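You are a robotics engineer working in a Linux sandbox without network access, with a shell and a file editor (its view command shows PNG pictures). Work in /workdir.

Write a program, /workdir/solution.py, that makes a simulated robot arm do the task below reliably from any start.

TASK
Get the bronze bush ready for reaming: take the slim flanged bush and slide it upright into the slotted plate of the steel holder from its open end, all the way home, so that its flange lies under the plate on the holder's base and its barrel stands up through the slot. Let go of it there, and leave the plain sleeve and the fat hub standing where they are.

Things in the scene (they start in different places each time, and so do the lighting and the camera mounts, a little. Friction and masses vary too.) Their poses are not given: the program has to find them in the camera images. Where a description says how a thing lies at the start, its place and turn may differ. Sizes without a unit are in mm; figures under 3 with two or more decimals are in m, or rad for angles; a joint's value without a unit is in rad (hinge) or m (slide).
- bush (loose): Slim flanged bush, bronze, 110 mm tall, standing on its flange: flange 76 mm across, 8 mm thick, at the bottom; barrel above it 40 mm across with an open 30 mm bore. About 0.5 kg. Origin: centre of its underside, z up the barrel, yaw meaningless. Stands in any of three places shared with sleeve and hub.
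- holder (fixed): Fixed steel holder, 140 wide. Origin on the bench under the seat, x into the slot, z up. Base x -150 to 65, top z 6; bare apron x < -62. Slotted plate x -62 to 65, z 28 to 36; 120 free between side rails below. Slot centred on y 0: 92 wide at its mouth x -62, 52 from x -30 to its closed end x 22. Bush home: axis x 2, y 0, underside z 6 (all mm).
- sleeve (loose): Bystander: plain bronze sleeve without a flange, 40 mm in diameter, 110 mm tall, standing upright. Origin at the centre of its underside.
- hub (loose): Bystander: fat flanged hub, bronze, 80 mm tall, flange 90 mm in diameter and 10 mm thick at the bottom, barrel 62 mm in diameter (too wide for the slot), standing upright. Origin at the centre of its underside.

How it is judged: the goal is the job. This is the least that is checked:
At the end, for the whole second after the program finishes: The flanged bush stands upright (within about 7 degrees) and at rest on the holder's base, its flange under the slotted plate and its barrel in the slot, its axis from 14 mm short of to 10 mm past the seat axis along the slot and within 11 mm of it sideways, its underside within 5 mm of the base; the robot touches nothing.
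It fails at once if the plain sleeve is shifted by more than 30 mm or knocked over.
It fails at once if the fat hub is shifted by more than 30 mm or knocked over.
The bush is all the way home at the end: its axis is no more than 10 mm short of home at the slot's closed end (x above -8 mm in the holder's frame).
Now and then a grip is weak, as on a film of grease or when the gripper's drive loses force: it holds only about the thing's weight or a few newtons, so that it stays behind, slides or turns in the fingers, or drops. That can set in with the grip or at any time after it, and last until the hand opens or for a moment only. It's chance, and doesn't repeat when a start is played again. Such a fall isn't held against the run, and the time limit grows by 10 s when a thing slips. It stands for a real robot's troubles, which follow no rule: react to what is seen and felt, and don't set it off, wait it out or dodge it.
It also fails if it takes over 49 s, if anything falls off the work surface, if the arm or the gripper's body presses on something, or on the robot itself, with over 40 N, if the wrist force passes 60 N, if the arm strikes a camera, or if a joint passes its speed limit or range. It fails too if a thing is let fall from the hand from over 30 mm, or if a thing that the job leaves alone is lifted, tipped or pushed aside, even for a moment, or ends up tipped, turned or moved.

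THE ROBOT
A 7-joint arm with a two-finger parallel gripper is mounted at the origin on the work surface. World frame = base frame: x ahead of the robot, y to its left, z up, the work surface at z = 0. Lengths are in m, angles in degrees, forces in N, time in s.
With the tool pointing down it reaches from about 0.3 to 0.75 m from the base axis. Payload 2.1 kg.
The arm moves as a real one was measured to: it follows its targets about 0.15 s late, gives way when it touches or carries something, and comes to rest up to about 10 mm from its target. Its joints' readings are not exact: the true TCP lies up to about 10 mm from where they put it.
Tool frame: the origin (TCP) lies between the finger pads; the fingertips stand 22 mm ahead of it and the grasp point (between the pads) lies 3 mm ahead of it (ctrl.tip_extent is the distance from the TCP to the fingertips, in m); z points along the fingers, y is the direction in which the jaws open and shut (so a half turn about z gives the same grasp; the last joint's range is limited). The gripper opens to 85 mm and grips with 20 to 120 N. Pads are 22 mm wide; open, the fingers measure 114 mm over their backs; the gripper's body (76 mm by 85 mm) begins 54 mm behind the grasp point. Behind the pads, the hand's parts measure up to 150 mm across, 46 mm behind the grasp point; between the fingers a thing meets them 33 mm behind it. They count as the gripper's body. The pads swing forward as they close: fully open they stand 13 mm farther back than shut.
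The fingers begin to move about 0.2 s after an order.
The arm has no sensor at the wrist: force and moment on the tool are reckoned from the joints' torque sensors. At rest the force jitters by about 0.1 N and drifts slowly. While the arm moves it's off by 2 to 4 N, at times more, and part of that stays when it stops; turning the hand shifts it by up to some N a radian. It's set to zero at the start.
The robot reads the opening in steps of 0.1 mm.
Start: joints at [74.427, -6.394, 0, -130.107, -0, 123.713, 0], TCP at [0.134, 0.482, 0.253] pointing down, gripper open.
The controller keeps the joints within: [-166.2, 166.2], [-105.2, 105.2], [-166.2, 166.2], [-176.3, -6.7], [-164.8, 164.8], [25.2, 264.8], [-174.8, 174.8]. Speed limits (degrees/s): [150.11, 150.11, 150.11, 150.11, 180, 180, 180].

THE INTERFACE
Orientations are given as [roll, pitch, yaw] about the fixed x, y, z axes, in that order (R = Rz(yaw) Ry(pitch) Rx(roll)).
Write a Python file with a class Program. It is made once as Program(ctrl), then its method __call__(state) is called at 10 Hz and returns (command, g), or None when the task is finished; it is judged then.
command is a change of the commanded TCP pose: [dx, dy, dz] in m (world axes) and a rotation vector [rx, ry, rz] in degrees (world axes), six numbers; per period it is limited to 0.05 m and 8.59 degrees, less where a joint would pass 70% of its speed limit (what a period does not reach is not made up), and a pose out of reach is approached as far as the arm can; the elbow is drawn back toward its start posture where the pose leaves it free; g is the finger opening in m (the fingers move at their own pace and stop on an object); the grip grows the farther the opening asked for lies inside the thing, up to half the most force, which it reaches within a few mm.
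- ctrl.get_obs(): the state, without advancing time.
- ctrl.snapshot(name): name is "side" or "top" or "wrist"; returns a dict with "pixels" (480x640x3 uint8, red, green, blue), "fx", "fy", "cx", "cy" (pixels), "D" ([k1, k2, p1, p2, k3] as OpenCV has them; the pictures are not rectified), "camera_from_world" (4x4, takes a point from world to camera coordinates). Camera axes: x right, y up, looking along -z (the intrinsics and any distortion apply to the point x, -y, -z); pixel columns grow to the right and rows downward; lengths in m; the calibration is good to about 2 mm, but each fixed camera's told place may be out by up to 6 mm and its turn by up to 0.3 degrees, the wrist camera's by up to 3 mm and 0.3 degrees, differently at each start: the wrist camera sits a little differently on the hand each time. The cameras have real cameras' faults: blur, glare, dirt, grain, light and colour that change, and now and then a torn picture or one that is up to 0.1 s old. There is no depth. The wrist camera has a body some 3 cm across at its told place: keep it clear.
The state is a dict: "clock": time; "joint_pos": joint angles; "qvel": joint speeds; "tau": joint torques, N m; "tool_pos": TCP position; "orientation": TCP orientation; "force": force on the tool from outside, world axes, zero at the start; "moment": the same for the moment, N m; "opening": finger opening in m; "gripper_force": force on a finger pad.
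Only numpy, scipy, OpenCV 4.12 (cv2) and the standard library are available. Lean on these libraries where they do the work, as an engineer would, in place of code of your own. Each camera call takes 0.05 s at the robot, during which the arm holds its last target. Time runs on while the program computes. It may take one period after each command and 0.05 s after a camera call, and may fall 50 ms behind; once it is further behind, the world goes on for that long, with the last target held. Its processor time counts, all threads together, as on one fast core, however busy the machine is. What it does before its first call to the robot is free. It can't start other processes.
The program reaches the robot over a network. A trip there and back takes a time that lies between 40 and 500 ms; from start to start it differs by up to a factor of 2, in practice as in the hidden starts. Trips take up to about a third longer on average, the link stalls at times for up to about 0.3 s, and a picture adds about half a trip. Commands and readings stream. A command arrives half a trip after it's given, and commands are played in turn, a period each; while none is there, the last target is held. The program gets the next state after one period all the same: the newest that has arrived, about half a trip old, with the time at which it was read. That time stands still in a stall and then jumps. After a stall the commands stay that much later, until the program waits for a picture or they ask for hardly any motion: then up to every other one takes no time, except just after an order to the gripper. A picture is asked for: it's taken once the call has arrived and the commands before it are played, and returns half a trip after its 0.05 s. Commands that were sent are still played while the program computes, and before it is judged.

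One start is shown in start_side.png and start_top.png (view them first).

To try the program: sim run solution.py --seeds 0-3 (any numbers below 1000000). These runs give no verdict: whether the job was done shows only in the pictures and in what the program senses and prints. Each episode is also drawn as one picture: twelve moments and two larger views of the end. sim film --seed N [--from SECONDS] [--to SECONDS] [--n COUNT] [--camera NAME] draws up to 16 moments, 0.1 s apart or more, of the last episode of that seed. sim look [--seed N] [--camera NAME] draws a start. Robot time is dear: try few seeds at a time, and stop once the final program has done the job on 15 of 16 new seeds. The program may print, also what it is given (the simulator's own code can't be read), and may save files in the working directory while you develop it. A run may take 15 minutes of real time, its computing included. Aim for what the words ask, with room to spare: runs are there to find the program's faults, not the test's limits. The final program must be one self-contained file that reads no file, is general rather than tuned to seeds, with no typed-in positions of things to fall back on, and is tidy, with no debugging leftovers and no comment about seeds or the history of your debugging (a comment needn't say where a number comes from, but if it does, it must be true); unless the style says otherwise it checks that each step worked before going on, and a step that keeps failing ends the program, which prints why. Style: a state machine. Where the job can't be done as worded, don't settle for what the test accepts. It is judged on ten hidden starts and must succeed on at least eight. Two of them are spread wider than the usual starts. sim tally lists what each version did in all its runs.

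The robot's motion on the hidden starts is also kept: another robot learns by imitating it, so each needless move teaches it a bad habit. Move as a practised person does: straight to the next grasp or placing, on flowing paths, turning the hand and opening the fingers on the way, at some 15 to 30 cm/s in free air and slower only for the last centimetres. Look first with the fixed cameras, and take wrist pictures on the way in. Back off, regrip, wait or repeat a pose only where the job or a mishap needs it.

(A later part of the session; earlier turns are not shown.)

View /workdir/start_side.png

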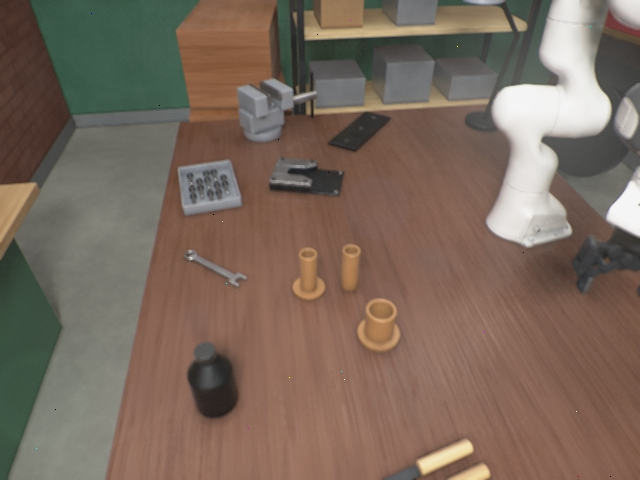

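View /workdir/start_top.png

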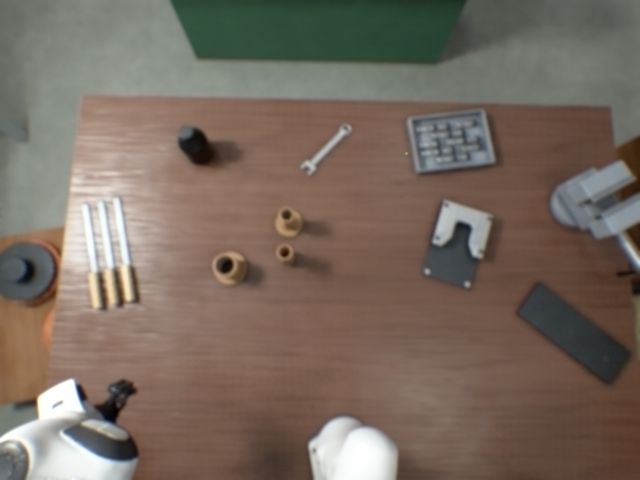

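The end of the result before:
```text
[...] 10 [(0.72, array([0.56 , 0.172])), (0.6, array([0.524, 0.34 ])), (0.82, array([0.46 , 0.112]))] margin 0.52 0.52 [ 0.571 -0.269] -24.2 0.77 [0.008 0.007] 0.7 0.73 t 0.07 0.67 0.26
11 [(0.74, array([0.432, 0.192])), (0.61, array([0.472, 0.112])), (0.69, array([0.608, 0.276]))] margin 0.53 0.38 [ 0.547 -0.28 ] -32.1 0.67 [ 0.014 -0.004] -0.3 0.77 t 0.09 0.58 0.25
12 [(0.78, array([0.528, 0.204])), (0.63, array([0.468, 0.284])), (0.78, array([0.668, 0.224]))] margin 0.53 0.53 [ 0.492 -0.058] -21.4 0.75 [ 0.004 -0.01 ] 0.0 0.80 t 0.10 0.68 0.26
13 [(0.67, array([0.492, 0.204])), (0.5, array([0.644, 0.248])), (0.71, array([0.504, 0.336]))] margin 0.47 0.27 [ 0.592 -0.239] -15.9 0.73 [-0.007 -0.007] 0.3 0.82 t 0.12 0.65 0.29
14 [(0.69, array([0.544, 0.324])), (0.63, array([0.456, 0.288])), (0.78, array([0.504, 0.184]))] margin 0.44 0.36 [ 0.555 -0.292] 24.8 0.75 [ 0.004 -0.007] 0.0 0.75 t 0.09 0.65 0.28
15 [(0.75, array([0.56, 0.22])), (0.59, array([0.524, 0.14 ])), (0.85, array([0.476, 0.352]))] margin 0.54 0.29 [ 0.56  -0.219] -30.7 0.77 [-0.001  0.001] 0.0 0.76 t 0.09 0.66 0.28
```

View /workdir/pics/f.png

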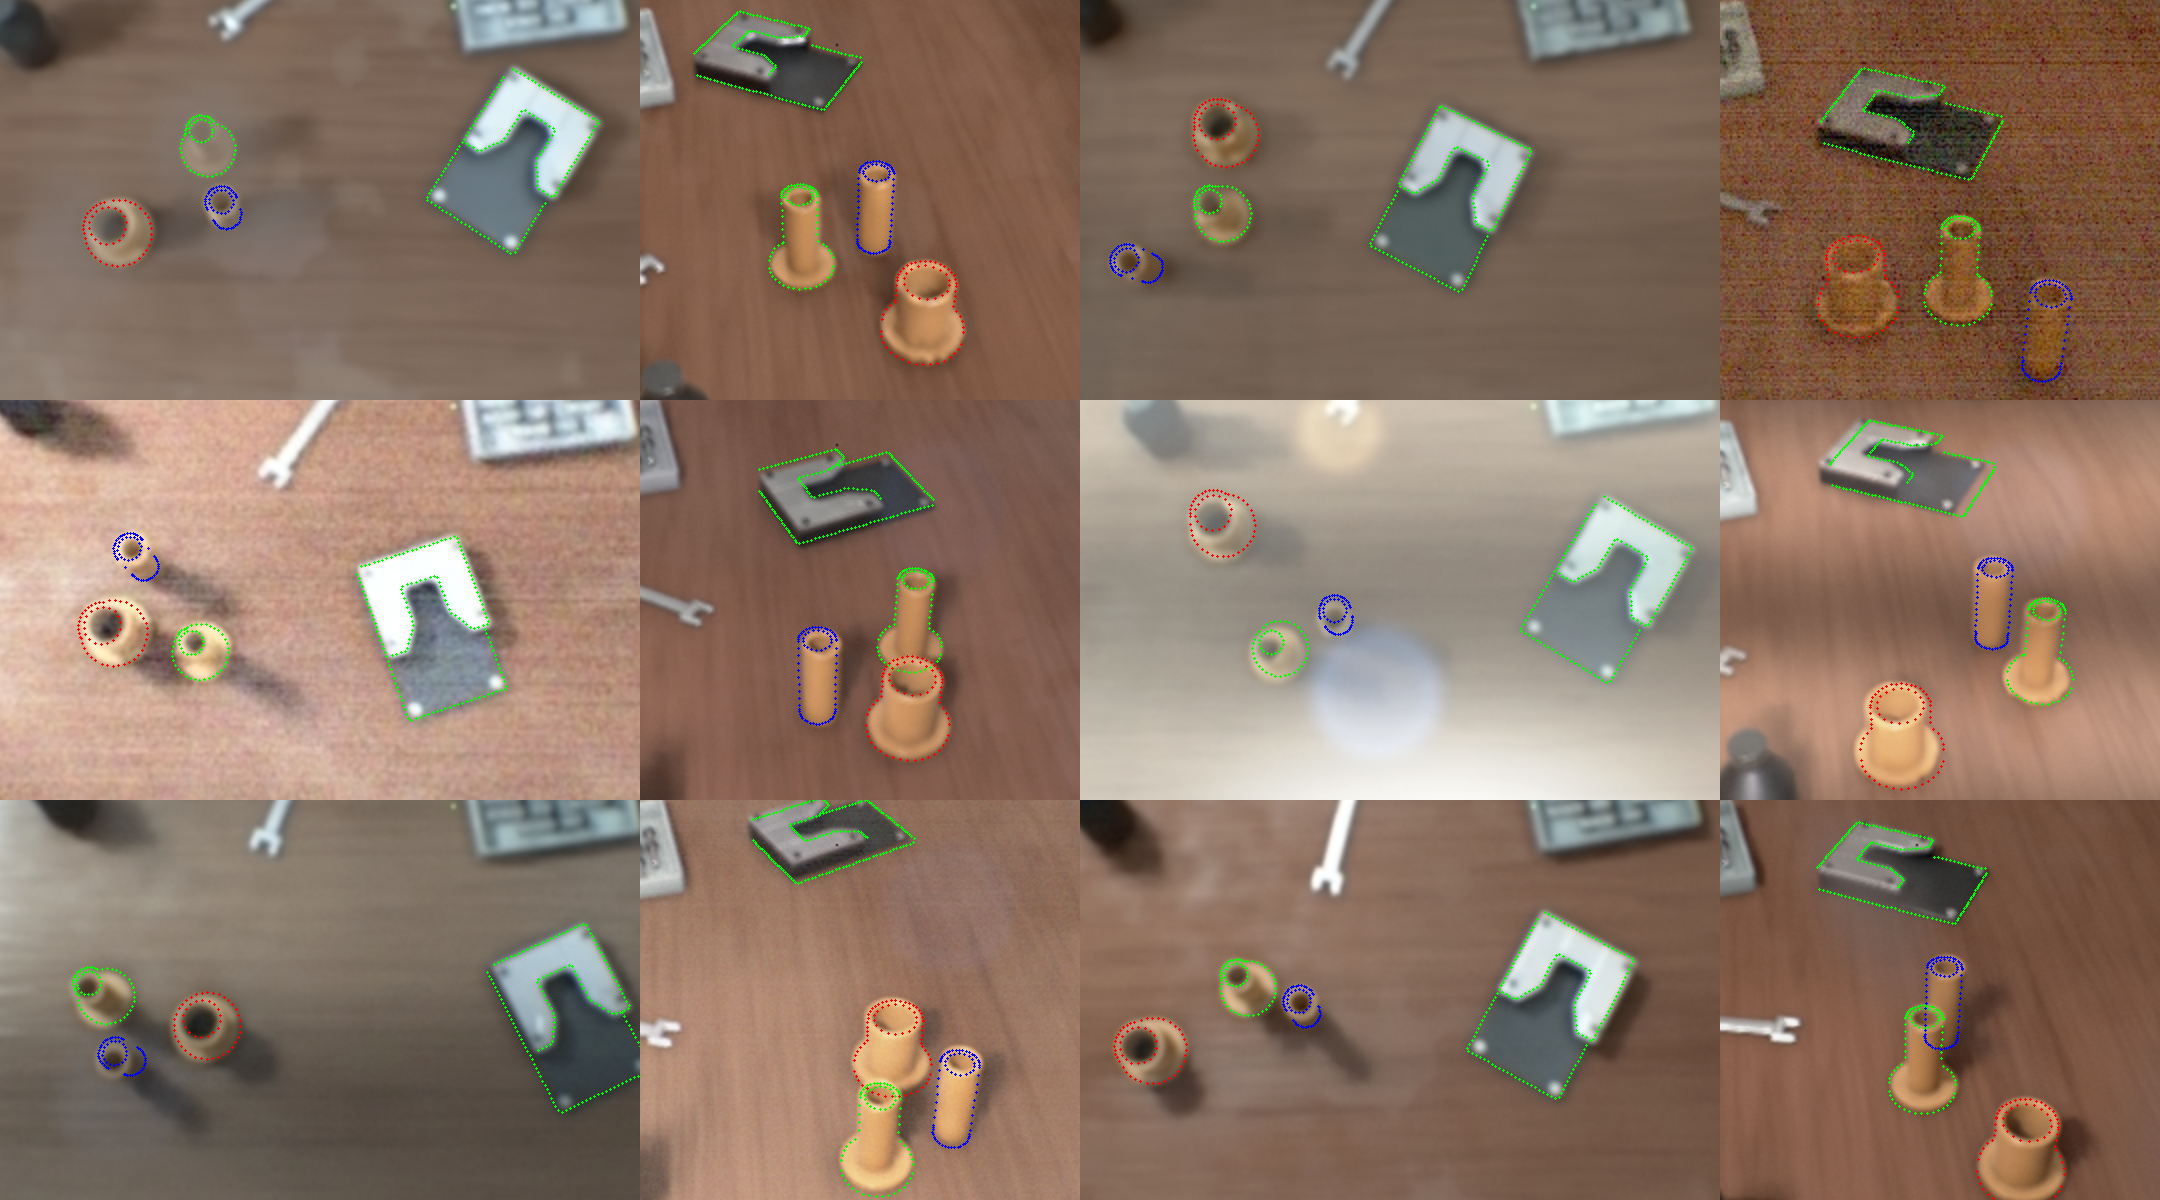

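```bash
cd /workdir; cat vis.py > probe.py; cat >> probe.py <<'E'

import pickle
class Program:
    def __init__(s,ctrl):
        s.c=ctrl; s.gen=s.run(); s.g=.085; s.log=[]; s.shots=[]
    def __call__(s,st):
        s.st=st
        try: p,y=next(s.gen)
        except StopIteration:
            pickle.dump((s.log,s.shots,s.info),open('data/p_%d.pkl'%(s.info[0][0][1][0]*1000),'wb')); return None
        c=np.r_[p-s.p,0,0,np.degrees(y-s.y)]; s.p,s.y=p,y
        s.log.append((st,p,y,s.g))
        return c,s.g
    def go(s,p,y,T):
        p0,y0=s.p,s.y; n=int(T*10)
        for i in range(1,n+1):
            u=i/n; u=u*u*(3-2*u); yield p0+u*(p-p0),y0+u*(y-y0)
    def wait(s,n):
        for _ in range(n): yield s.p,s.y
    def snap(s): s.shots.append((s.c.snapshot('wrist'),s.c.get_obs()))
    def fix(s,p):
        yield from s.wait(4)
        yield from s.go(s.p+p-s.st['tool_pos'],s.y,.2)
        yield from s.wait(4)
    def run(s):
        s.p=s.st['tool_pos'].copy(); s.y=np.radians(s.st['orientation'][2])
        V=[View(s.c.snapshot(n)) for n in('top','side')]
        r=find_parts(V,(BUSH,SLEEVE,HUB))[0]; o,y,_=find_holder(V[0]); s.info=(r,o,y)
        b=r[0][1]
        yield from s.go(at_height(b,.19),0,2.5); s.snap()
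        yield from s.fix(at_height(b,.19)); s.snap()
        yield from s.go(s.p-[0,0,.04],0,.6); s.snap()
        yield from s.go(s.p-[0,0,.055],0,.8)
        yield from s.fix(at_height(b,.095)); s.snap()
        s.g=.02; yield from s.wait(12); s.snap()
        yield from s.go(s.p+[0,0,.035],0,.6); yield from s.wait(5); s.snap()
        R=turn(y); a=o+R@[-.11,0,.125]
        yield from s.go((s.p+a)/2,y/2,1); s.snap()
        yield from s.go(a,y,1); yield from s.fix(a); s.snap()
        f0=s.st['force'].copy()
        for i in range(30):
            yield s.p-[0,0,.003],y
            if s.st['force'][2]-f0[2]>8: break
        yield from s.wait(5)
        yield from s.go(s.p+[0,0,.014],y,.5); yield from s.wait(4); s.snap()
        f0=s.st['force'].copy()
        for i in range(40):
            yield s.p+R[:,0]*.004,y
            if (s.st['force']-f0)@R[:,0]<-10: break
        yield from s.wait(5); s.snap()
        yield from s.go(s.p-R[:,0]*.008-[0,0,.008],y,.5)
        s.g=.07; yield from s.wait(8); s.snap()
        yield from s.go(s.p+[0,0,.08],y,.8); yield from s.wait(3); s.snap()
E
sim run probe.py --seeds 1; sim run probe.py --seeds 9; ls data
cat > pl.py <<'E'
import pickle,sys,numpy as np,cv2
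np.set_printoptions(precision=1,suppress=True,linewidth=200,floatmode='fixed',sign=' ')
log,shots,info=pickle.load(open(sys.argv[1],'rb'))
f=lambda a:' '.join('%6.1f'%x for x in a)
for st,p,y,g in log[::int(sys.argv[2])]:
    o=st['orientation'].copy(); o[0]=o[0]%360-180; o[2]-=np.degrees(y)
    print('%5.2f'%st['clock'],f(p*1000),'|',f((st['tool_pos']-p)*1000),'|',f(o),'|',f(st['force']),'| %.1f %.0f'%(st['opening']*1000,st['gripper_force']))
ims=[s['pixels'][...,::-1] for s,_ in shots]
cv2.imwrite('pics/f.png',np.vstack([np.hstack(ims[i:i+3]) for i in range(0,12,3)]))
E
python3 pl.py data/p_48*.pkl 1
```

View /workdir/pics/f.png

```text
seed 1: ran (23.87 s, 0.42 s of it while the program computed)
  peaks (forces smoothed over 0.04 s; joint_speed as a share of its limit): {'wrist_N': 17.77, 'joint_speed': 0.21}
seed 1 drawn, picture: /workdir/pics/film_17_1.png
1 run
seed 9: ran (23.74 s, 0.23 s of it while the program computed)
  peaks (forces smoothed over 0.04 s; joint_speed as a share of its limit): {'wrist_N': 19.05, 'joint_speed': 0.3}
seed 9 drawn, picture: /workdir/pics/film_18_9.png
1 run
p_468.pkl
p_488.pkl
s0.pkl
s1.pkl
s10.pkl
s11.pkl
s12.pkl
s13.pkl
s14.pkl
s15.pkl
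s2.pkl
s3.pkl
s4.pkl
s5.pkl
s6.pkl
s7.pkl
s8.pkl
s9.pkl
 0.00  135.7  479.1  252.7 |   -1.7    2.0    0.3 |    0.0    0.0    0.3 |    0.0    0.0    0.0 | 85.4 0
 0.75  140.5  473.2  251.8 |   -6.4    7.9    1.1 |   -0.0    0.0    1.4 |   -0.1    0.2   -0.1 | 85.4 0
 0.85  148.1  463.9  250.5 |  -14.0   17.2    2.5 |    0.0    0.1    2.9 |   -0.2    0.1    0.4 | 85.4 0
 0.95  158.4  451.4  248.6 |  -22.8   28.4    3.4 |    0.0    0.2    4.9 |   -1.7    3.0    0.8 | 85.0 0
 1.05  170.9  436.1  246.4 |  -29.9   39.5    2.9 |    0.1    0.5    6.8 |   -0.6    0.5    0.7 | 85.0 0
 1.15  185.5  418.2  243.8 |  -35.0   49.0    2.1 |    0.1    1.0    8.5 |   -0.3    2.4   -1.1 | 85.0 0
 1.25  201.8  398.3  240.9 |  -39.9   57.0    2.4 |    0.3    1.4   10.0 |    0.1    1.9    0.4 | 85.0 0
 1.34  219.6  376.4  237.7 |  -46.3   65.0    4.1 |    0.4    1.7   11.5 |   -0.3    0.5    0.3 | 85.0 0
 1.45  238.7  353.1  234.4 |  -49.9   68.1    5.5 |    0.6    2.1   12.3 |   -0.4    1.8   -0.2 | 85.0 0
 1.54  258.7  328.6  230.8 |  -54.6   72.9    7.0 |    0.5    2.3   13.5 |    1.1    1.6    0.4 | 85.0 0
 1.65  279.3  303.3  227.1 |  -55.5   73.4    7.6 |    0.5    2.4   13.8 |   -1.0    1.0   -0.1 | 85.0 0
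 1.74  300.4  277.5  223.4 |  -59.0   77.1    8.2 |    0.5    2.4   14.7 |   -1.6    0.3    0.2 | 85.0 0
 1.85  321.7  251.6  219.6 |  -58.6   75.8    8.1 |    0.4    2.4   14.6 |   -0.8    1.5   -0.2 | 85.0 0
 1.95  342.7  225.8  215.8 |  -59.3   75.6    8.4 |    0.4    2.3   14.8 |   -1.2    1.3    0.0 | 85.0 0
 2.05  363.4  200.5  212.2 |  -59.4   74.6    8.6 |    0.4    2.1   14.7 |   -0.7    0.2   -0.9 | 85.0 0
 2.15  383.4  176.0  208.6 |  -58.9   72.7    8.8 |    0.4    1.9   14.5 |   -1.5    2.1   -1.1 | 85.0 0
 2.24  402.5  152.7  205.2 |  -60.1   71.8   10.0 |    0.5    1.6   14.5 |   -1.5    1.9    0.1 | 85.0 0
 2.34  420.3  130.9  202.0 |  -59.7   67.8   11.9 |    0.7    1.2   13.9 |   -1.0    2.1   -0.3 | 85.0 0
 2.44  436.6  110.9  199.1 |  -59.2   63.0   12.3 |    1.0    0.8   13.1 |   -2.3    1.7   -0.2 | 85.0 0
 2.54  451.2   93.0  196.5 |  -57.0   57.3   11.9 |    1.1    0.4   12.2 |   -2.6    1.1    0.2 | 85.0 0
 2.65  463.7   77.7  194.3 |  -50.8   48.8   11.1 |    0.8    0.2   10.8 |   -2.7    0.2    0.5 | 85.0 0
 2.74  473.9   65.2  192.5 |  -45.9   42.4   10.3 |    0.3    0.0   10.0 |   -2.8    0.3   -0.8 | 85.0 0
 2.85  481.6   55.9  191.1 |  -37.5   32.0    8.6 |   -0.2    0.0    8.3 |   -3.2    0.3    0.6 | 85.0 0
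 2.94  486.3   50.0  190.3 |  -30.8   24.3    7.0 |   -0.3    0.1    6.9 |   -4.3    2.1    0.2 | 85.0 0
 3.05  488.0   48.0  190.0 |  -21.2   13.4    4.7 |   -0.4    0.2    4.8 |   -2.3    1.3    0.3 | 85.0 0
 3.14  488.0   48.0  190.0 |  -13.8    5.1    2.9 |   -0.5    0.3    3.2 |   -2.7    3.1   -0.1 | 85.0 0
 3.38  488.0   48.0  190.0 |   -4.8   -3.4    0.2 |   -0.5    0.4    1.3 |   -4.7    1.8    0.3 | 85.0 0
 3.48  488.0   48.0  190.0 |   -4.5   -2.2    0.1 |   -0.5    0.4    1.1 |   -4.2    1.9    1.1 | 85.0 0
 3.57  488.0   48.0  190.0 |   -4.6   -1.2    0.2 |   -0.6    0.4    1.1 |   -2.9    2.4   -0.5 | 85.0 0
 3.67  490.3   48.6  189.8 |   -6.8   -1.8    0.6 |   -0.6    0.4    1.1 |   -3.0    2.3   -0.8 | 85.0 0
 3.77  492.6   49.2  189.6 |   -9.0   -2.7    0.9 |   -0.6    0.4    1.0 |   -3.1    3.2   -1.9 | 85.0 0
 3.87  492.6   49.2  189.6 |   -8.9   -2.8    1.0 |   -0.6    0.4    0.9 |   -3.6    3.1   -1.8 | 85.0 0
 3.97  492.6   49.2  189.6 |   -8.1   -2.3    1.5 |   -0.5    0.3    0.9 |   -3.7    2.4   -0.7 | 85.0 0
 4.08  492.6   49.2  189.6 |   -6.3   -1.6    1.8 |   -0.5    0.2    0.8 |   -4.4    3.1   -1.5 | 85.0 0
 4.17  492.6   49.2  189.6 |   -5.4   -1.4    1.4 |   -0.6    0.3    0.8 |   -4.1    2.4   -1.3 | 85.0 0
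 4.28  492.6   49.2  186.7 |   -5.1   -1.5    3.7 |   -0.6    0.3    0.7 |   -4.1    1.9   -1.1 | 85.0 0
 4.51  492.6   49.2  179.3 |   -4.9   -1.7   11.1 |   -0.6    0.3    0.7 |   -4.9    1.5   -1.5 | 85.0 0
 4.61  492.6   49.2  169.6 |   -5.0   -1.8   20.5 |   -0.6    0.3    0.7 |   -5.2    1.5   -0.6 | 85.0 0
 4.70  492.6   49.2  160.0 |   -5.4   -1.8   28.6 |   -0.7    0.5    0.6 |   -5.0    1.4   -0.1 | 85.0 0
 4.80  492.6   49.2  152.6 |   -5.3   -1.8   31.1 |   -0.7    0.7    0.5 |   -2.4    2.1    2.0 | 85.0 0
 4.91  492.6   49.2  149.6 |   -5.3   -1.7   23.9 |   -0.8    0.9    0.3 |   -4.2    0.2    0.8 | 85.0 0
 4.99  492.6   49.2  147.3 |   -5.4   -1.7   16.8 |   -0.9    1.0    0.1 |   -3.2    0.2    0.8 | 85.0 0
 5.23  492.6   49.2  141.0 |   -4.0   -1.8    7.4 |   -1.1    1.1   -0.1 |   -2.9    3.2    1.5 | 85.0 0
 5.33  492.6   49.2  132.2 |   -3.5   -1.8   16.3 |   -1.1    1.0   -0.2 |   -3.5    2.9    1.7 | 85.0 0
 5.43  492.6   49.2  122.1 |   -3.4   -1.8   26.0 |   -1.0    0.9   -0.2 |   -3.8    1.6    2.6 | 85.0 0
 5.53  492.6   49.2  112.0 |   -4.0   -1.6   32.6 |   -1.0    0.9   -0.3 |   -2.5    2.3    2.1 | 85.0 0
 5.64  492.6   49.2  103.2 |   -5.2   -1.6   32.5 |   -1.0    1.0   -0.4 |   -4.5    0.6    1.2 | 85.0 0
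 5.73  492.6   49.2   97.0 |   -5.9   -1.6   28.5 |   -1.0    1.0   -0.4 |   -3.8    1.7    2.6 | 85.0 0
 5.83  492.6   49.2   94.6 |   -5.9   -1.6   19.8 |   -1.0    1.1   -0.4 |   -3.2    1.5    0.4 | 85.0 0
 5.93  492.6   49.2   94.6 |   -5.3   -1.6   10.4 |   -1.1    1.1   -0.4 |   -4.2    2.5    0.7 | 85.0 0
 6.03  492.6   49.2   94.6 |   -4.8   -1.6    3.5 |   -1.1    1.1   -0.4 |   -3.5    0.5    1.0 | 85.0 0
 6.13  492.6   49.2   94.6 |   -4.4   -1.7    0.1 |   -1.1    1.1   -0.4 |   -3.8    1.5   -0.3 | 85.0 0
 6.23  492.6   49.2   94.6 |   -3.9   -1.5   -0.2 |   -1.0    1.0   -0.5 |   -4.6    1.6    0.5 | 85.0 0
 6.34  492.1   49.3   94.9 |   -3.3   -1.6   -0.5 |   -1.0    0.9   -0.5 |   -5.5    1.7    0.2 | 85.0 0
 6.43  491.7   49.5   95.2 |   -2.9   -1.7   -0.8 |   -0.9    0.9   -0.5 |   -5.5    1.9    0.2 | 85.0 0
 6.54  491.7   49.5   95.2 |   -2.9   -1.5   -0.8 |   -0.9    0.9   -0.5 |   -4.7    1.7    0.2 | 85.0 0
 6.63  491.7   49.5   95.2 |   -2.9   -1.3   -0.9 |   -0.8    0.9   -0.5 |   -4.1    1.7    0.3 | 85.0 0
 6.73  491.7   49.5   95.2 |   -3.0   -1.0   -0.9 |   -0.8    1.0   -0.5 |   -4.3    1.7    0.5 | 85.0 0
 6.83  491.7   49.5   95.2 |   -3.0   -0.8   -1.0 |   -0.8    1.0   -0.5 |   -4.1    2.0    0.5 | 85.0 0
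 6.93  491.7   49.5   95.2 |   -3.1   -0.8   -1.0 |   -0.7    1.0   -0.5 |   -3.6    2.0    0.4 | 85.0 0
 7.17  491.7   49.5   95.2 |   -3.1   -0.6   -1.1 |   -0.7    1.0   -0.5 |   -3.6    1.5    0.5 | 85.0 0
 7.26  491.7   49.5   95.2 |   -3.1   -0.6   -1.1 |   -0.6    1.0   -0.5 |   -3.7    1.4    0.6 | 85.0 0
 7.37  491.7   49.5   95.2 |   -3.1   -0.5   -1.2 |   -0.6    1.0   -0.5 |   -3.8    1.1    1.0 | 78.3 0
 7.47  491.7   49.5   95.2 |   -3.1   -0.4   -1.2 |   -0.6    1.0   -0.5 |   -4.3    1.1    0.7 | 64.6 0
 7.57  491.7   49.5   95.2 |   -3.1   -0.5   -1.2 |   -0.6    1.0   -0.5 |   -4.4    1.1    2.2 | 49.9 0
 7.67  491.7   49.5   95.2 |   -2.2   -1.0   -0.5 |   -0.5    0.9   -0.6 |   -1.8    1.1   -3.0 | 39.1 61
 7.77  491.7   49.5   95.2 |   -2.4   -0.6   -0.7 |   -0.5    0.9   -0.6 |   -2.6    0.3    2.0 | 39.1 61
 7.86  491.7   49.5   95.2 |   -2.4   -0.6   -0.7 |   -0.5    0.9   -0.6 |   -2.9    0.2    2.9 | 39.1 62
 7.97  491.7   49.5   95.2 |   -2.5   -0.7   -0.7 |   -0.4    0.9   -0.6 |   -2.8   -0.1    4.3 | 39.1 62
 8.06  491.7   49.5   95.2 |   -2.4   -0.7   -0.7 |   -0.4    0.9   -0.6 |   -3.2   -0.0    4.8 | 39.1 62
 8.16  491.7   49.5   95.2 |   -2.4   -0.7   -0.7 |   -0.4    0.9   -0.6 |   -3.1    0.1    5.2 | 39.1 62
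 8.27  491.7   49.5   97.8 |   -2.4   -0.7   -3.3 |   -0.4    0.9   -0.6 |   -3.7    0.0    5.4 | 39.1 62
 8.49  491.7   49.5  104.3 |   -2.3   -0.7   -9.8 |   -0.3    0.9   -0.7 |   -4.0   -0.2    6.0 | 39.1 62
 8.59  491.7   49.5  112.7 |   -2.3   -0.7  -18.2 |   -0.3    0.9   -0.7 |   -3.8   -0.3    4.0 | 39.1 62
 8.68  491.7   49.5  121.1 |   -2.1   -0.7  -26.4 |   -0.3    0.9   -0.7 |   -3.2   -0.1   -1.3 | 39.1 61
 8.79  491.7   49.5  127.6 |   -1.4    0.2  -32.0 |   -0.2    0.8   -0.6 |   -3.8    1.7   -5.0 | 39.1 61
 8.89  491.7   49.5  130.2 |    1.3    1.4  -30.2 |   -0.1    0.2   -0.5 |   -4.4    1.5   -5.4 | 39.1 61
 8.98  491.7   49.5  130.2 |    3.7    2.0  -22.9 |    0.0   -0.3   -0.5 |   -3.4    1.9   -7.0 | 39.1 61
 9.08  491.7   49.5  130.2 |    4.3    2.2  -14.4 |    0.1   -0.5   -0.5 |   -1.6   -0.4   -5.3 | 39.1 61
 9.19  491.7   49.5  130.2 |    3.7    2.1   -8.6 |    0.2   -0.5   -0.6 |   -3.1    0.6   -3.5 | 39.1 61
 9.29  491.7   49.5  130.2 |    3.2    2.1   -7.7 |    0.3   -0.4   -0.6 |   -3.1    2.3   -5.4 | 39.1 61
 9.39  491.7   49.5  130.2 |    2.6    2.1   -8.0 |    0.3   -0.3   -0.6 |   -3.5    1.6   -5.2 | 39.1 61
 9.48  492.8   46.7  130.1 |    1.4    5.0   -8.0 |    0.3   -0.2   -1.0 |   -3.1    1.2   -5.1 | 39.1 61
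 9.72  495.7   39.1  129.9 |   -1.5   12.5   -7.8 |    0.3   -0.2   -2.2 |   -3.1    1.5   -4.8 | 39.1 61
 9.82  500.0   28.0  129.6 |   -5.8   23.3   -7.6 |    0.3   -0.2   -3.9 |   -3.9    1.8   -4.7 | 39.1 61
 9.92  505.1   14.5  129.3 |  -10.7   34.2   -7.2 |    0.3   -0.2   -5.8 |   -4.7    2.8   -5.5 | 39.1 61
10.02  510.8   -0.2  128.9 |  -15.5   41.8   -6.7 |    0.3   -0.3   -7.2 |   -4.0    3.0   -5.3 | 39.1 61
10.12  516.4  -14.9  128.5 |  -18.7   44.7   -5.1 |    0.3   -0.4   -8.1 |   -4.2    3.2   -5.1 | 39.1 61
10.22  521.6  -28.4  128.2 |  -19.4   43.2   -2.9 |    0.2   -0.8   -8.4 |   -3.4    0.5   -6.5 | 39.1 61
10.31  525.9  -39.5  127.9 |  -19.0   39.9   -1.8 |    0.0   -1.0   -8.3 |   -2.7    2.1   -4.9 | 39.1 61
10.42  528.8  -47.1  127.7 |  -16.2   31.7   -1.9 |   -0.2   -1.0   -7.1 |   -3.1    1.7   -5.1 | 39.1 61
10.52  529.8  -49.9  127.6 |  -12.1   21.2   -2.9 |   -0.3   -1.0   -5.5 |   -2.8    1.8   -5.3 | 39.1 61
10.62  530.9  -52.6  127.5 |   -8.6   12.9   -3.8 |   -0.5   -0.9   -4.1 |   -2.0    0.1   -5.6 | 39.1 61
10.83  533.8  -60.2  127.3 |   -6.2    9.9   -5.1 |   -0.5   -0.7   -3.0 |   -1.4    0.8   -4.6 | 39.1 61
10.94  538.1  -71.3  127.0 |  -10.1   21.0   -5.0 |   -0.5   -0.6   -4.3 |   -1.8    1.3   -5.4 | 39.1 61
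11.03  543.2  -84.8  126.7 |  -14.8   33.6   -4.3 |   -0.5   -0.6   -5.9 |   -1.6    3.1   -5.6 | 39.1 61
11.14  548.9  -99.5  126.3 |  -18.0   41.5   -3.0 |   -0.6   -0.7   -7.0 |   -3.2    1.6   -6.1 | 39.1 61
11.24  554.5 -114.2  125.9 |  -20.0   44.1   -2.0 |   -0.7   -0.7   -7.8 |   -3.5    1.0   -6.2 | 39.1 61
11.33  559.7 -127.7  125.6 |  -22.3   43.8   -2.0 |   -0.7   -0.5   -8.2 |   -4.4    2.0   -3.9 | 39.1 61
11.44  563.9 -138.9  125.3 |  -21.9   37.5   -2.7 |   -0.9   -0.3   -7.7 |   -3.5    0.1   -5.8 | 39.1 61
11.53  566.8 -146.4  125.1 |  -18.0   30.7   -2.4 |   -1.1   -0.5   -6.9 |   -2.3   -0.2   -5.0 | 39.1 61
11.63  567.9 -149.2  125.0 |  -12.9   19.7   -2.6 |   -1.3   -0.5   -5.2 |   -2.7    0.3   -5.6 | 39.1 61
11.73  567.9 -149.2  125.0 |   -8.4    8.4   -3.5 |   -1.4   -0.3   -3.4 |   -1.0    0.9   -6.7 | 39.1 61
11.84  567.9 -149.2  125.0 |   -5.0    0.2   -4.6 |   -1.4   -0.1   -2.0 |   -2.4   -2.5   -4.4 | 39.1 61
11.93  567.9 -149.2  125.0 |   -3.4   -2.5   -5.4 |   -1.3    0.0   -1.3 |   -1.5   -0.8   -5.1 | 39.1 61
12.04  567.9 -149.2  125.0 |   -2.5   -1.5   -5.8 |   -1.2    0.1   -0.9 |   -1.5   -1.0   -4.9 | 39.1 61
12.14  569.0 -149.3  127.9 |   -3.3    0.5   -8.6 |   -1.1    0.1   -0.7 |   -1.7   -0.6   -4.8 | 39.1 61
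12.24  570.1 -149.5  130.7 |   -4.2    1.3  -11.5 |   -1.1    0.1   -0.7 |   -1.7   -0.2   -4.9 | 39.1 61
12.34  570.1 -149.5  130.7 |   -4.1    0.9  -11.2 |   -1.1    0.0   -0.7 |   -1.8   -0.6   -5.1 | 39.1 61
12.43  570.1 -149.5  130.7 |   -3.0    0.3   -9.7 |   -1.0    0.0   -0.7 |   -3.3   -0.8   -3.7 | 39.1 61
12.53  570.1 -149.5  130.7 |   -1.3   -0.0   -7.5 |   -1.0   -0.1   -0.7 |   -2.3    0.8   -3.4 | 39.1 61
12.63  570.1 -149.5  130.7 |   -0.5    0.1   -6.4 |   -1.0   -0.1   -0.7 |   -2.7    1.6   -3.4 | 39.1 61
12.74  570.1 -149.5  127.7 |   -0.7    0.4   -3.5 |   -0.9   -0.1   -0.7 |   -3.2    1.4   -3.4 | 39.1 61
12.97  570.1 -149.5  124.7 |   -0.9    0.5   -0.6 |   -0.8   -0.1   -0.7 |   -3.0    1.3   -4.0 | 39.1 61
13.07  570.1 -149.5  121.7 |   -0.9    0.6    2.4 |   -0.8   -0.1   -0.7 |   -3.0    1.1   -3.8 | 39.1 61
13.18  570.1 -149.5  118.7 |   -1.1    0.7    4.5 |   -0.8   -0.1   -0.7 |   -3.3    0.3   -3.5 | 39.1 61
13.27  570.1 -149.5  115.7 |   -1.9    1.0    5.4 |   -0.6    0.1   -0.7 |   -1.5    1.2   -3.5 | 39.1 61
13.38  570.1 -149.5  112.7 |   -3.2    1.3    4.7 |   -0.3    0.3   -0.7 |   -0.8   -0.1   -3.7 | 39.1 61
13.47  570.1 -149.5  109.7 |   -4.3    1.6    4.5 |   -0.1    0.5   -0.7 |   -0.7    1.2   -3.3 | 39.1 61
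13.57  570.1 -149.5  106.7 |   -5.4    1.9    4.5 |    0.1    0.7   -0.7 |   -0.7    0.3   -4.6 | 39.1 61
13.67  570.1 -149.5  103.7 |   -6.4    2.2    4.8 |    0.3    0.9   -0.7 |   -0.5    0.6   -4.5 | 39.1 61
13.77  570.1 -149.5  100.7 |   -7.3    2.5    5.3 |    0.5    1.1   -0.7 |   -0.4    1.2   -6.4 | 39.1 61
13.87  570.1 -149.5   97.7 |   -7.8    2.6    5.6 |    0.6    1.2   -0.7 |   -1.4    1.6   -6.0 | 39.1 61
13.97  570.1 -149.5   94.7 |   -6.9    2.7    7.6 |    0.5    1.1   -0.7 |   -2.5    1.7   -2.7 | 39.1 61
14.07  570.1 -149.5   91.7 |   -6.7    2.8   10.4 |    0.5    1.0   -0.7 |   -3.3    1.6    0.9 | 39.1 62
14.17  570.1 -149.5   88.7 |   -6.5    2.8   13.3 |    0.5    1.0   -0.7 |   -3.5    2.1    3.9 | 39.1 62
14.28  570.1 -149.5   88.7 |   -6.1    2.7   13.2 |    0.5    0.9   -0.7 |   -4.1    2.3    6.9 | 39.1 62
14.37  570.1 -149.5   88.7 |   -5.8    2.7   13.0 |    0.4    0.8   -0.7 |   -5.2    2.3    9.1 | 39.1 62
14.47  570.1 -149.5   88.7 |   -5.4    2.7   13.0 |    0.4    0.8   -0.7 |   -5.5    2.0    9.6 | 39.1 62
14.57  570.1 -149.5   88.7 |   -5.3    2.6   13.0 |    0.4    0.7   -0.7 |   -5.4    2.2    9.5 | 39.1 62
14.67  570.1 -149.5   88.7 |   -5.3    2.6   13.0 |    0.4    0.7   -0.7 |   -5.4    2.3    9.5 | 39.1 62
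14.77  570.1 -149.5   90.2 |   -5.3    2.6   11.5 |    0.4    0.7   -0.8 |   -5.4    2.2    9.6 | 39.1 62
14.87  570.1 -149.5   93.7 |   -5.3    2.6    8.1 |    0.4    0.7   -0.8 |   -5.4    2.4    9.6 | 39.1 62
14.97  570.1 -149.5   97.8 |   -5.3    2.5    3.9 |    0.4    0.7   -0.8 |   -5.5    2.3    9.9 | 39.1 62
15.07  570.1 -149.5  101.3 |   -5.2    2.5    0.5 |    0.4    0.7   -0.8 |   -5.2    1.8    8.6 | 39.1 62
15.18  570.1 -149.5  102.7 |   -5.0    2.3   -0.8 |    0.4    0.6   -0.8 |   -4.9    1.1    5.5 | 39.1 62
15.27  570.1 -149.5  102.7 |   -4.9    2.2   -0.7 |    0.4    0.6   -0.8 |   -4.5    1.2    1.9 | 39.1 62
15.38  570.1 -149.5  102.7 |   -4.8    2.1   -0.6 |    0.4    0.6   -0.8 |   -4.0    0.7    0.0 | 39.1 62
15.47  570.1 -149.5  102.7 |   -4.8    2.0   -0.6 |    0.4    0.6   -0.8 |   -3.8    0.6   -0.4 | 39.1 62
15.53  570.1 -149.5  102.7 |   -4.8    2.0   -0.6 |    0.4    0.6   -0.8 |   -3.8    0.6   -0.5 | 39.1 62
15.67  573.5 -147.5  102.7 |   -8.2   -0.0   -0.5 |    0.4    0.6   -0.8 |   -4.0    0.4   -0.6 | 39.1 62
15.91  577.0 -145.4  102.7 |  -11.6   -2.1   -0.5 |    0.4    0.5   -0.9 |   -4.3    0.6   -0.8 | 39.1 62
16.01  580.4 -143.4  102.7 |  -14.8   -3.8   -0.4 |    0.4    0.5   -0.8 |   -4.1   -0.8   -2.8 | 39.1 61
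16.11  583.8 -141.3  102.7 |  -16.8   -3.9   -0.3 |    0.5    0.4   -0.6 |   -3.5   -1.8   -2.0 | 39.1 61
16.21  587.3 -139.3  102.7 |  -17.2   -3.2   -0.3 |    0.4    0.3   -0.3 |   -3.4   -0.8   -1.7 | 39.1 61
16.30  590.7 -137.3  102.7 |  -17.1   -3.2   -0.2 |    0.4    0.1   -0.1 |   -3.4    0.7   -2.3 | 39.1 61
16.41  594.2 -135.2  102.7 |  -16.2   -3.5   -0.2 |    0.3   -0.1    0.1 |   -3.1   -1.2   -1.5 | 39.1 61
16.51  597.6 -133.2  102.7 |  -15.7   -4.1   -0.1 |    0.2   -0.3    0.3 |   -3.7   -0.8   -1.9 | 39.1 61
16.61  601.0 -131.1  102.7 |  -15.2   -4.5   -0.1 |    0.1   -0.5    0.4 |   -3.7    0.5   -0.9 | 39.1 61
16.71  604.5 -129.1  102.7 |  -14.7   -4.7   -0.0 |    0.0   -0.7    0.4 |   -4.2   -0.7   -0.1 | 39.1 61
16.81  607.9 -127.1  102.7 |  -14.1   -4.8    0.1 |   -0.1   -0.9    0.4 |   -4.4   -1.6   -1.2 | 39.1 61
16.90  611.4 -125.0  102.7 |  -13.9   -5.0    0.1 |   -0.1   -1.0    0.4 |   -3.0   -0.4   -1.6 | 39.1 61
17.01  614.8 -123.0  102.7 |  -13.3   -4.7    0.2 |   -0.2   -1.1    0.4 |   -3.8   -1.1   -0.9 | 39.1 61
17.11  618.2 -120.9  102.7 |  -13.3   -4.6    0.2 |   -0.2   -1.2    0.4 |   -3.2   -0.1   -1.0 | 39.1 61
17.19  621.7 -118.9  102.7 |  -14.1   -5.6    0.1 |   -0.2   -1.1    0.4 |   -3.8    0.3   -0.1 | 39.1 62
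17.30  625.1 -116.8  102.7 |  -14.5   -7.5    0.1 |   -0.3   -1.0    0.4 |   -3.8   -2.8   -1.0 | 39.1 61
17.41  628.6 -114.8  102.7 |  -14.8   -9.3    0.0 |   -0.3   -0.9    0.4 |   -3.9   -4.0   -1.6 | 39.1 61
17.51  632.0 -112.8  102.7 |  -15.3  -11.0   -0.1 |   -0.5   -0.8    0.4 |   -3.9   -5.5   -1.7 | 39.1 61
17.61  635.4 -110.7  102.7 |  -15.6  -12.8   -0.2 |   -0.6   -0.7    0.4 |   -4.5   -5.4   -1.3 | 39.1 61
17.71  638.9 -108.7  102.7 |  -16.3  -14.6   -0.3 |   -0.7   -0.6    0.4 |   -5.1   -5.1   -2.0 | 39.1 61
17.81  642.3 -106.6  102.7 |  -17.5  -16.5   -0.3 |   -0.7   -0.5    0.4 |   -5.3   -5.8   -0.3 | 39.1 61
17.90  645.8 -104.6  102.7 |  -18.1  -17.9   -0.1 |   -0.8   -0.5    0.4 |   -2.1   -6.8   -2.9 | 39.1 61
18.01  649.2 -102.6  102.7 |  -15.6  -17.9   -0.1 |   -1.1   -0.7    0.4 |   -3.6   -7.4   -1.0 | 39.1 62
18.10  652.6 -100.5  102.7 |  -14.4  -18.1    0.2 |   -1.2   -0.9    0.5 |   -1.0   -6.2   -1.2 | 39.1 62
18.21  656.1  -98.5  102.7 |  -12.1  -16.4    0.4 |   -1.4   -1.1    0.5 |   -0.7   -8.3   -0.7 | 39.1 62
18.30  659.5  -96.4  102.7 |  -11.4  -15.9    0.5 |   -1.5   -1.2    0.5 |    0.5   -6.9   -1.8 | 39.1 62
18.40  663.0  -94.4  102.7 |  -11.5  -16.0    0.5 |   -1.5   -1.2    0.5 |   -1.3   -6.2   -0.8 | 39.1 62
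18.50  666.4  -92.3  102.7 |  -11.8  -16.3    0.5 |   -1.5   -1.2    0.5 |   -2.1   -6.0   -1.6 | 39.1 62
18.61  669.8  -90.3  102.7 |  -11.7  -16.2    0.5 |   -1.4   -1.2    0.5 |   -0.5   -5.8   -2.1 | 39.1 62
18.71  673.3  -88.3  102.7 |  -11.7  -16.3    0.5 |   -1.4   -1.2    0.5 |    0.0   -7.0   -1.8 | 39.1 62
18.80  676.7  -86.2  102.7 |  -13.4  -17.4    0.3 |   -1.3   -0.9    0.5 |   -2.3   -8.6   -1.3 | 39.1 62
18.91  680.2  -84.2  102.7 |  -16.2  -19.3    0.1 |   -1.1   -0.6    0.4 |   -4.0  -10.5   -1.2 | 39.1 62
19.00  683.6  -82.1  102.7 |  -18.9  -21.1   -0.1 |   -1.0   -0.2    0.4 |   -5.2  -11.7   -0.5 | 39.1 62
19.11  687.0  -80.1  102.7 |  -21.5  -22.8   -0.4 |   -0.9    0.3    0.4 |   -7.2  -13.0   -0.8 | 39.1 62
19.20  687.0  -80.1  102.7 |  -21.0  -22.6   -0.4 |   -0.8    0.7    0.4 |   -9.6  -13.3    1.0 | 39.1 62
19.30  687.0  -80.1  102.7 |  -20.4  -22.3   -0.2 |   -0.8    1.1    0.4 |  -10.7  -14.0    0.5 | 39.1 62
19.40  687.0  -80.1  102.7 |  -19.7  -22.1    0.2 |   -0.7    1.6    0.4 |  -11.0  -15.1    0.8 | 39.1 62
19.51  687.0  -80.1  102.7 |  -19.4  -22.0    0.4 |   -0.6    1.9    0.3 |  -12.1  -15.2    1.6 | 39.1 62
19.61  687.0  -80.1  102.7 |  -19.2  -22.0    0.5 |   -0.6    2.0    0.3 |  -12.4  -15.0    1.4 | 39.1 62
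19.71  686.3  -80.5  101.9 |  -18.5  -21.6    1.3 |   -0.5    2.1    0.3 |  -12.7  -15.1    1.5 | 39.1 62
19.98  684.6  -81.5   99.9 |  -16.8  -20.6    3.3 |   -0.6    2.1    0.4 |  -12.8  -15.2    1.5 | 39.1 62
20.07  682.6  -82.7   97.6 |  -14.8  -19.4    5.7 |   -0.6    2.1    0.4 |  -12.9  -15.1    1.7 | 39.1 62
20.18  680.9  -83.8   95.6 |  -13.1  -18.5    7.6 |   -0.6    2.1    0.3 |  -13.0  -14.3    3.2 | 39.1 62
20.27  680.2  -84.2   94.7 |  -12.5  -18.2    8.3 |   -0.6    2.1    0.3 |  -13.1  -13.6    4.9 | 39.1 62
20.38  680.2  -84.2   94.7 |  -12.6  -18.3    8.2 |   -0.5    2.1    0.3 |  -12.5  -12.4    7.1 | 39.1 62
20.48  680.2  -84.2   94.7 |  -12.7  -18.3    8.1 |   -0.5    2.1    0.3 |  -12.4  -12.3    8.3 | 39.1 62
20.58  680.2  -84.2   94.7 |  -12.8  -18.4    8.1 |   -0.5    2.1    0.3 |  -12.3  -12.2    8.9 | 39.1 62
20.68  680.2  -84.2   94.7 |  -12.4  -17.2    7.4 |   -0.5    2.0    0.3 |   -2.5   -4.4    1.4 | 43.8 0
20.77  680.2  -84.2   94.7 |   -9.4   -6.1    3.9 |   -0.1    1.3    0.7 |   -2.4   -0.8    0.2 | 58.4 1
20.88  680.2  -84.2   94.7 |   -7.9    0.7    0.9 |   -0.0    1.2    1.0 |   -2.0    0.3   -2.2 | 69.9 0
20.98  680.2  -84.2   94.7 |   -7.4    1.1    0.6 |   -0.0    1.1    1.0 |   -1.5   -0.3   -0.7 | 70.0 0
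21.07  680.2  -84.2   94.7 |   -6.7    0.6    1.3 |   -0.1    1.1    0.9 |   -1.6   -1.4   -0.3 | 70.0 0
21.18  680.2  -84.2   98.2 |   -6.4    0.6   -1.8 |   -0.1    1.0    0.9 |   -1.1   -1.3   -1.0 | 70.0 0
21.42  680.2  -84.2  107.2 |   -6.4    0.6  -10.8 |   -0.1    1.0    0.9 |   -1.4   -1.1   -0.8 | 70.0 0
21.51  680.2  -84.2  120.1 |   -6.1    0.6  -23.4 |   -0.1    1.0    0.9 |   -1.7   -0.7   -1.1 | 70.0 0
21.62  680.2  -84.2  134.7 |   -4.1    0.3  -36.2 |   -0.3    0.8    0.9 |   -2.4   -0.6   -1.1 | 70.0 0
21.72  680.2  -84.2  149.4 |    0.6   -0.3  -45.6 |   -0.7    0.3    0.9 |   -2.4    1.0   -1.8 | 70.0 0
21.82  680.2  -84.2  162.2 |    5.5   -0.9  -48.0 |   -1.2   -0.3    0.9 |   -1.6    1.7   -0.8 | 70.0 0
21.92  680.2  -84.2  171.3 |    7.5   -1.3  -41.9 |   -1.4   -0.5    0.9 |   -3.2   -0.2   -1.0 | 70.0 0
22.01  680.2  -84.2  174.7 |    7.6   -1.4  -29.6 |   -1.4   -0.6    0.8 |   -0.6    0.6   -0.4 | 70.0 0
22.11  680.2  -84.2  174.7 |    6.6   -1.3  -14.3 |   -1.4   -0.6    0.8 |   -2.1    0.2    0.5 | 70.0 0
22.22  680.2  -84.2  174.7 |    5.1   -1.2   -3.8 |   -1.4   -0.5    0.8 |   -1.4   -0.2    0.2 | 70.0 0
22.31  680.2  -84.2  174.7 |    4.2   -1.1   -0.8 |   -1.3   -0.4    0.8 |   -1.3   -0.2    0.6 | 70.0 0
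```

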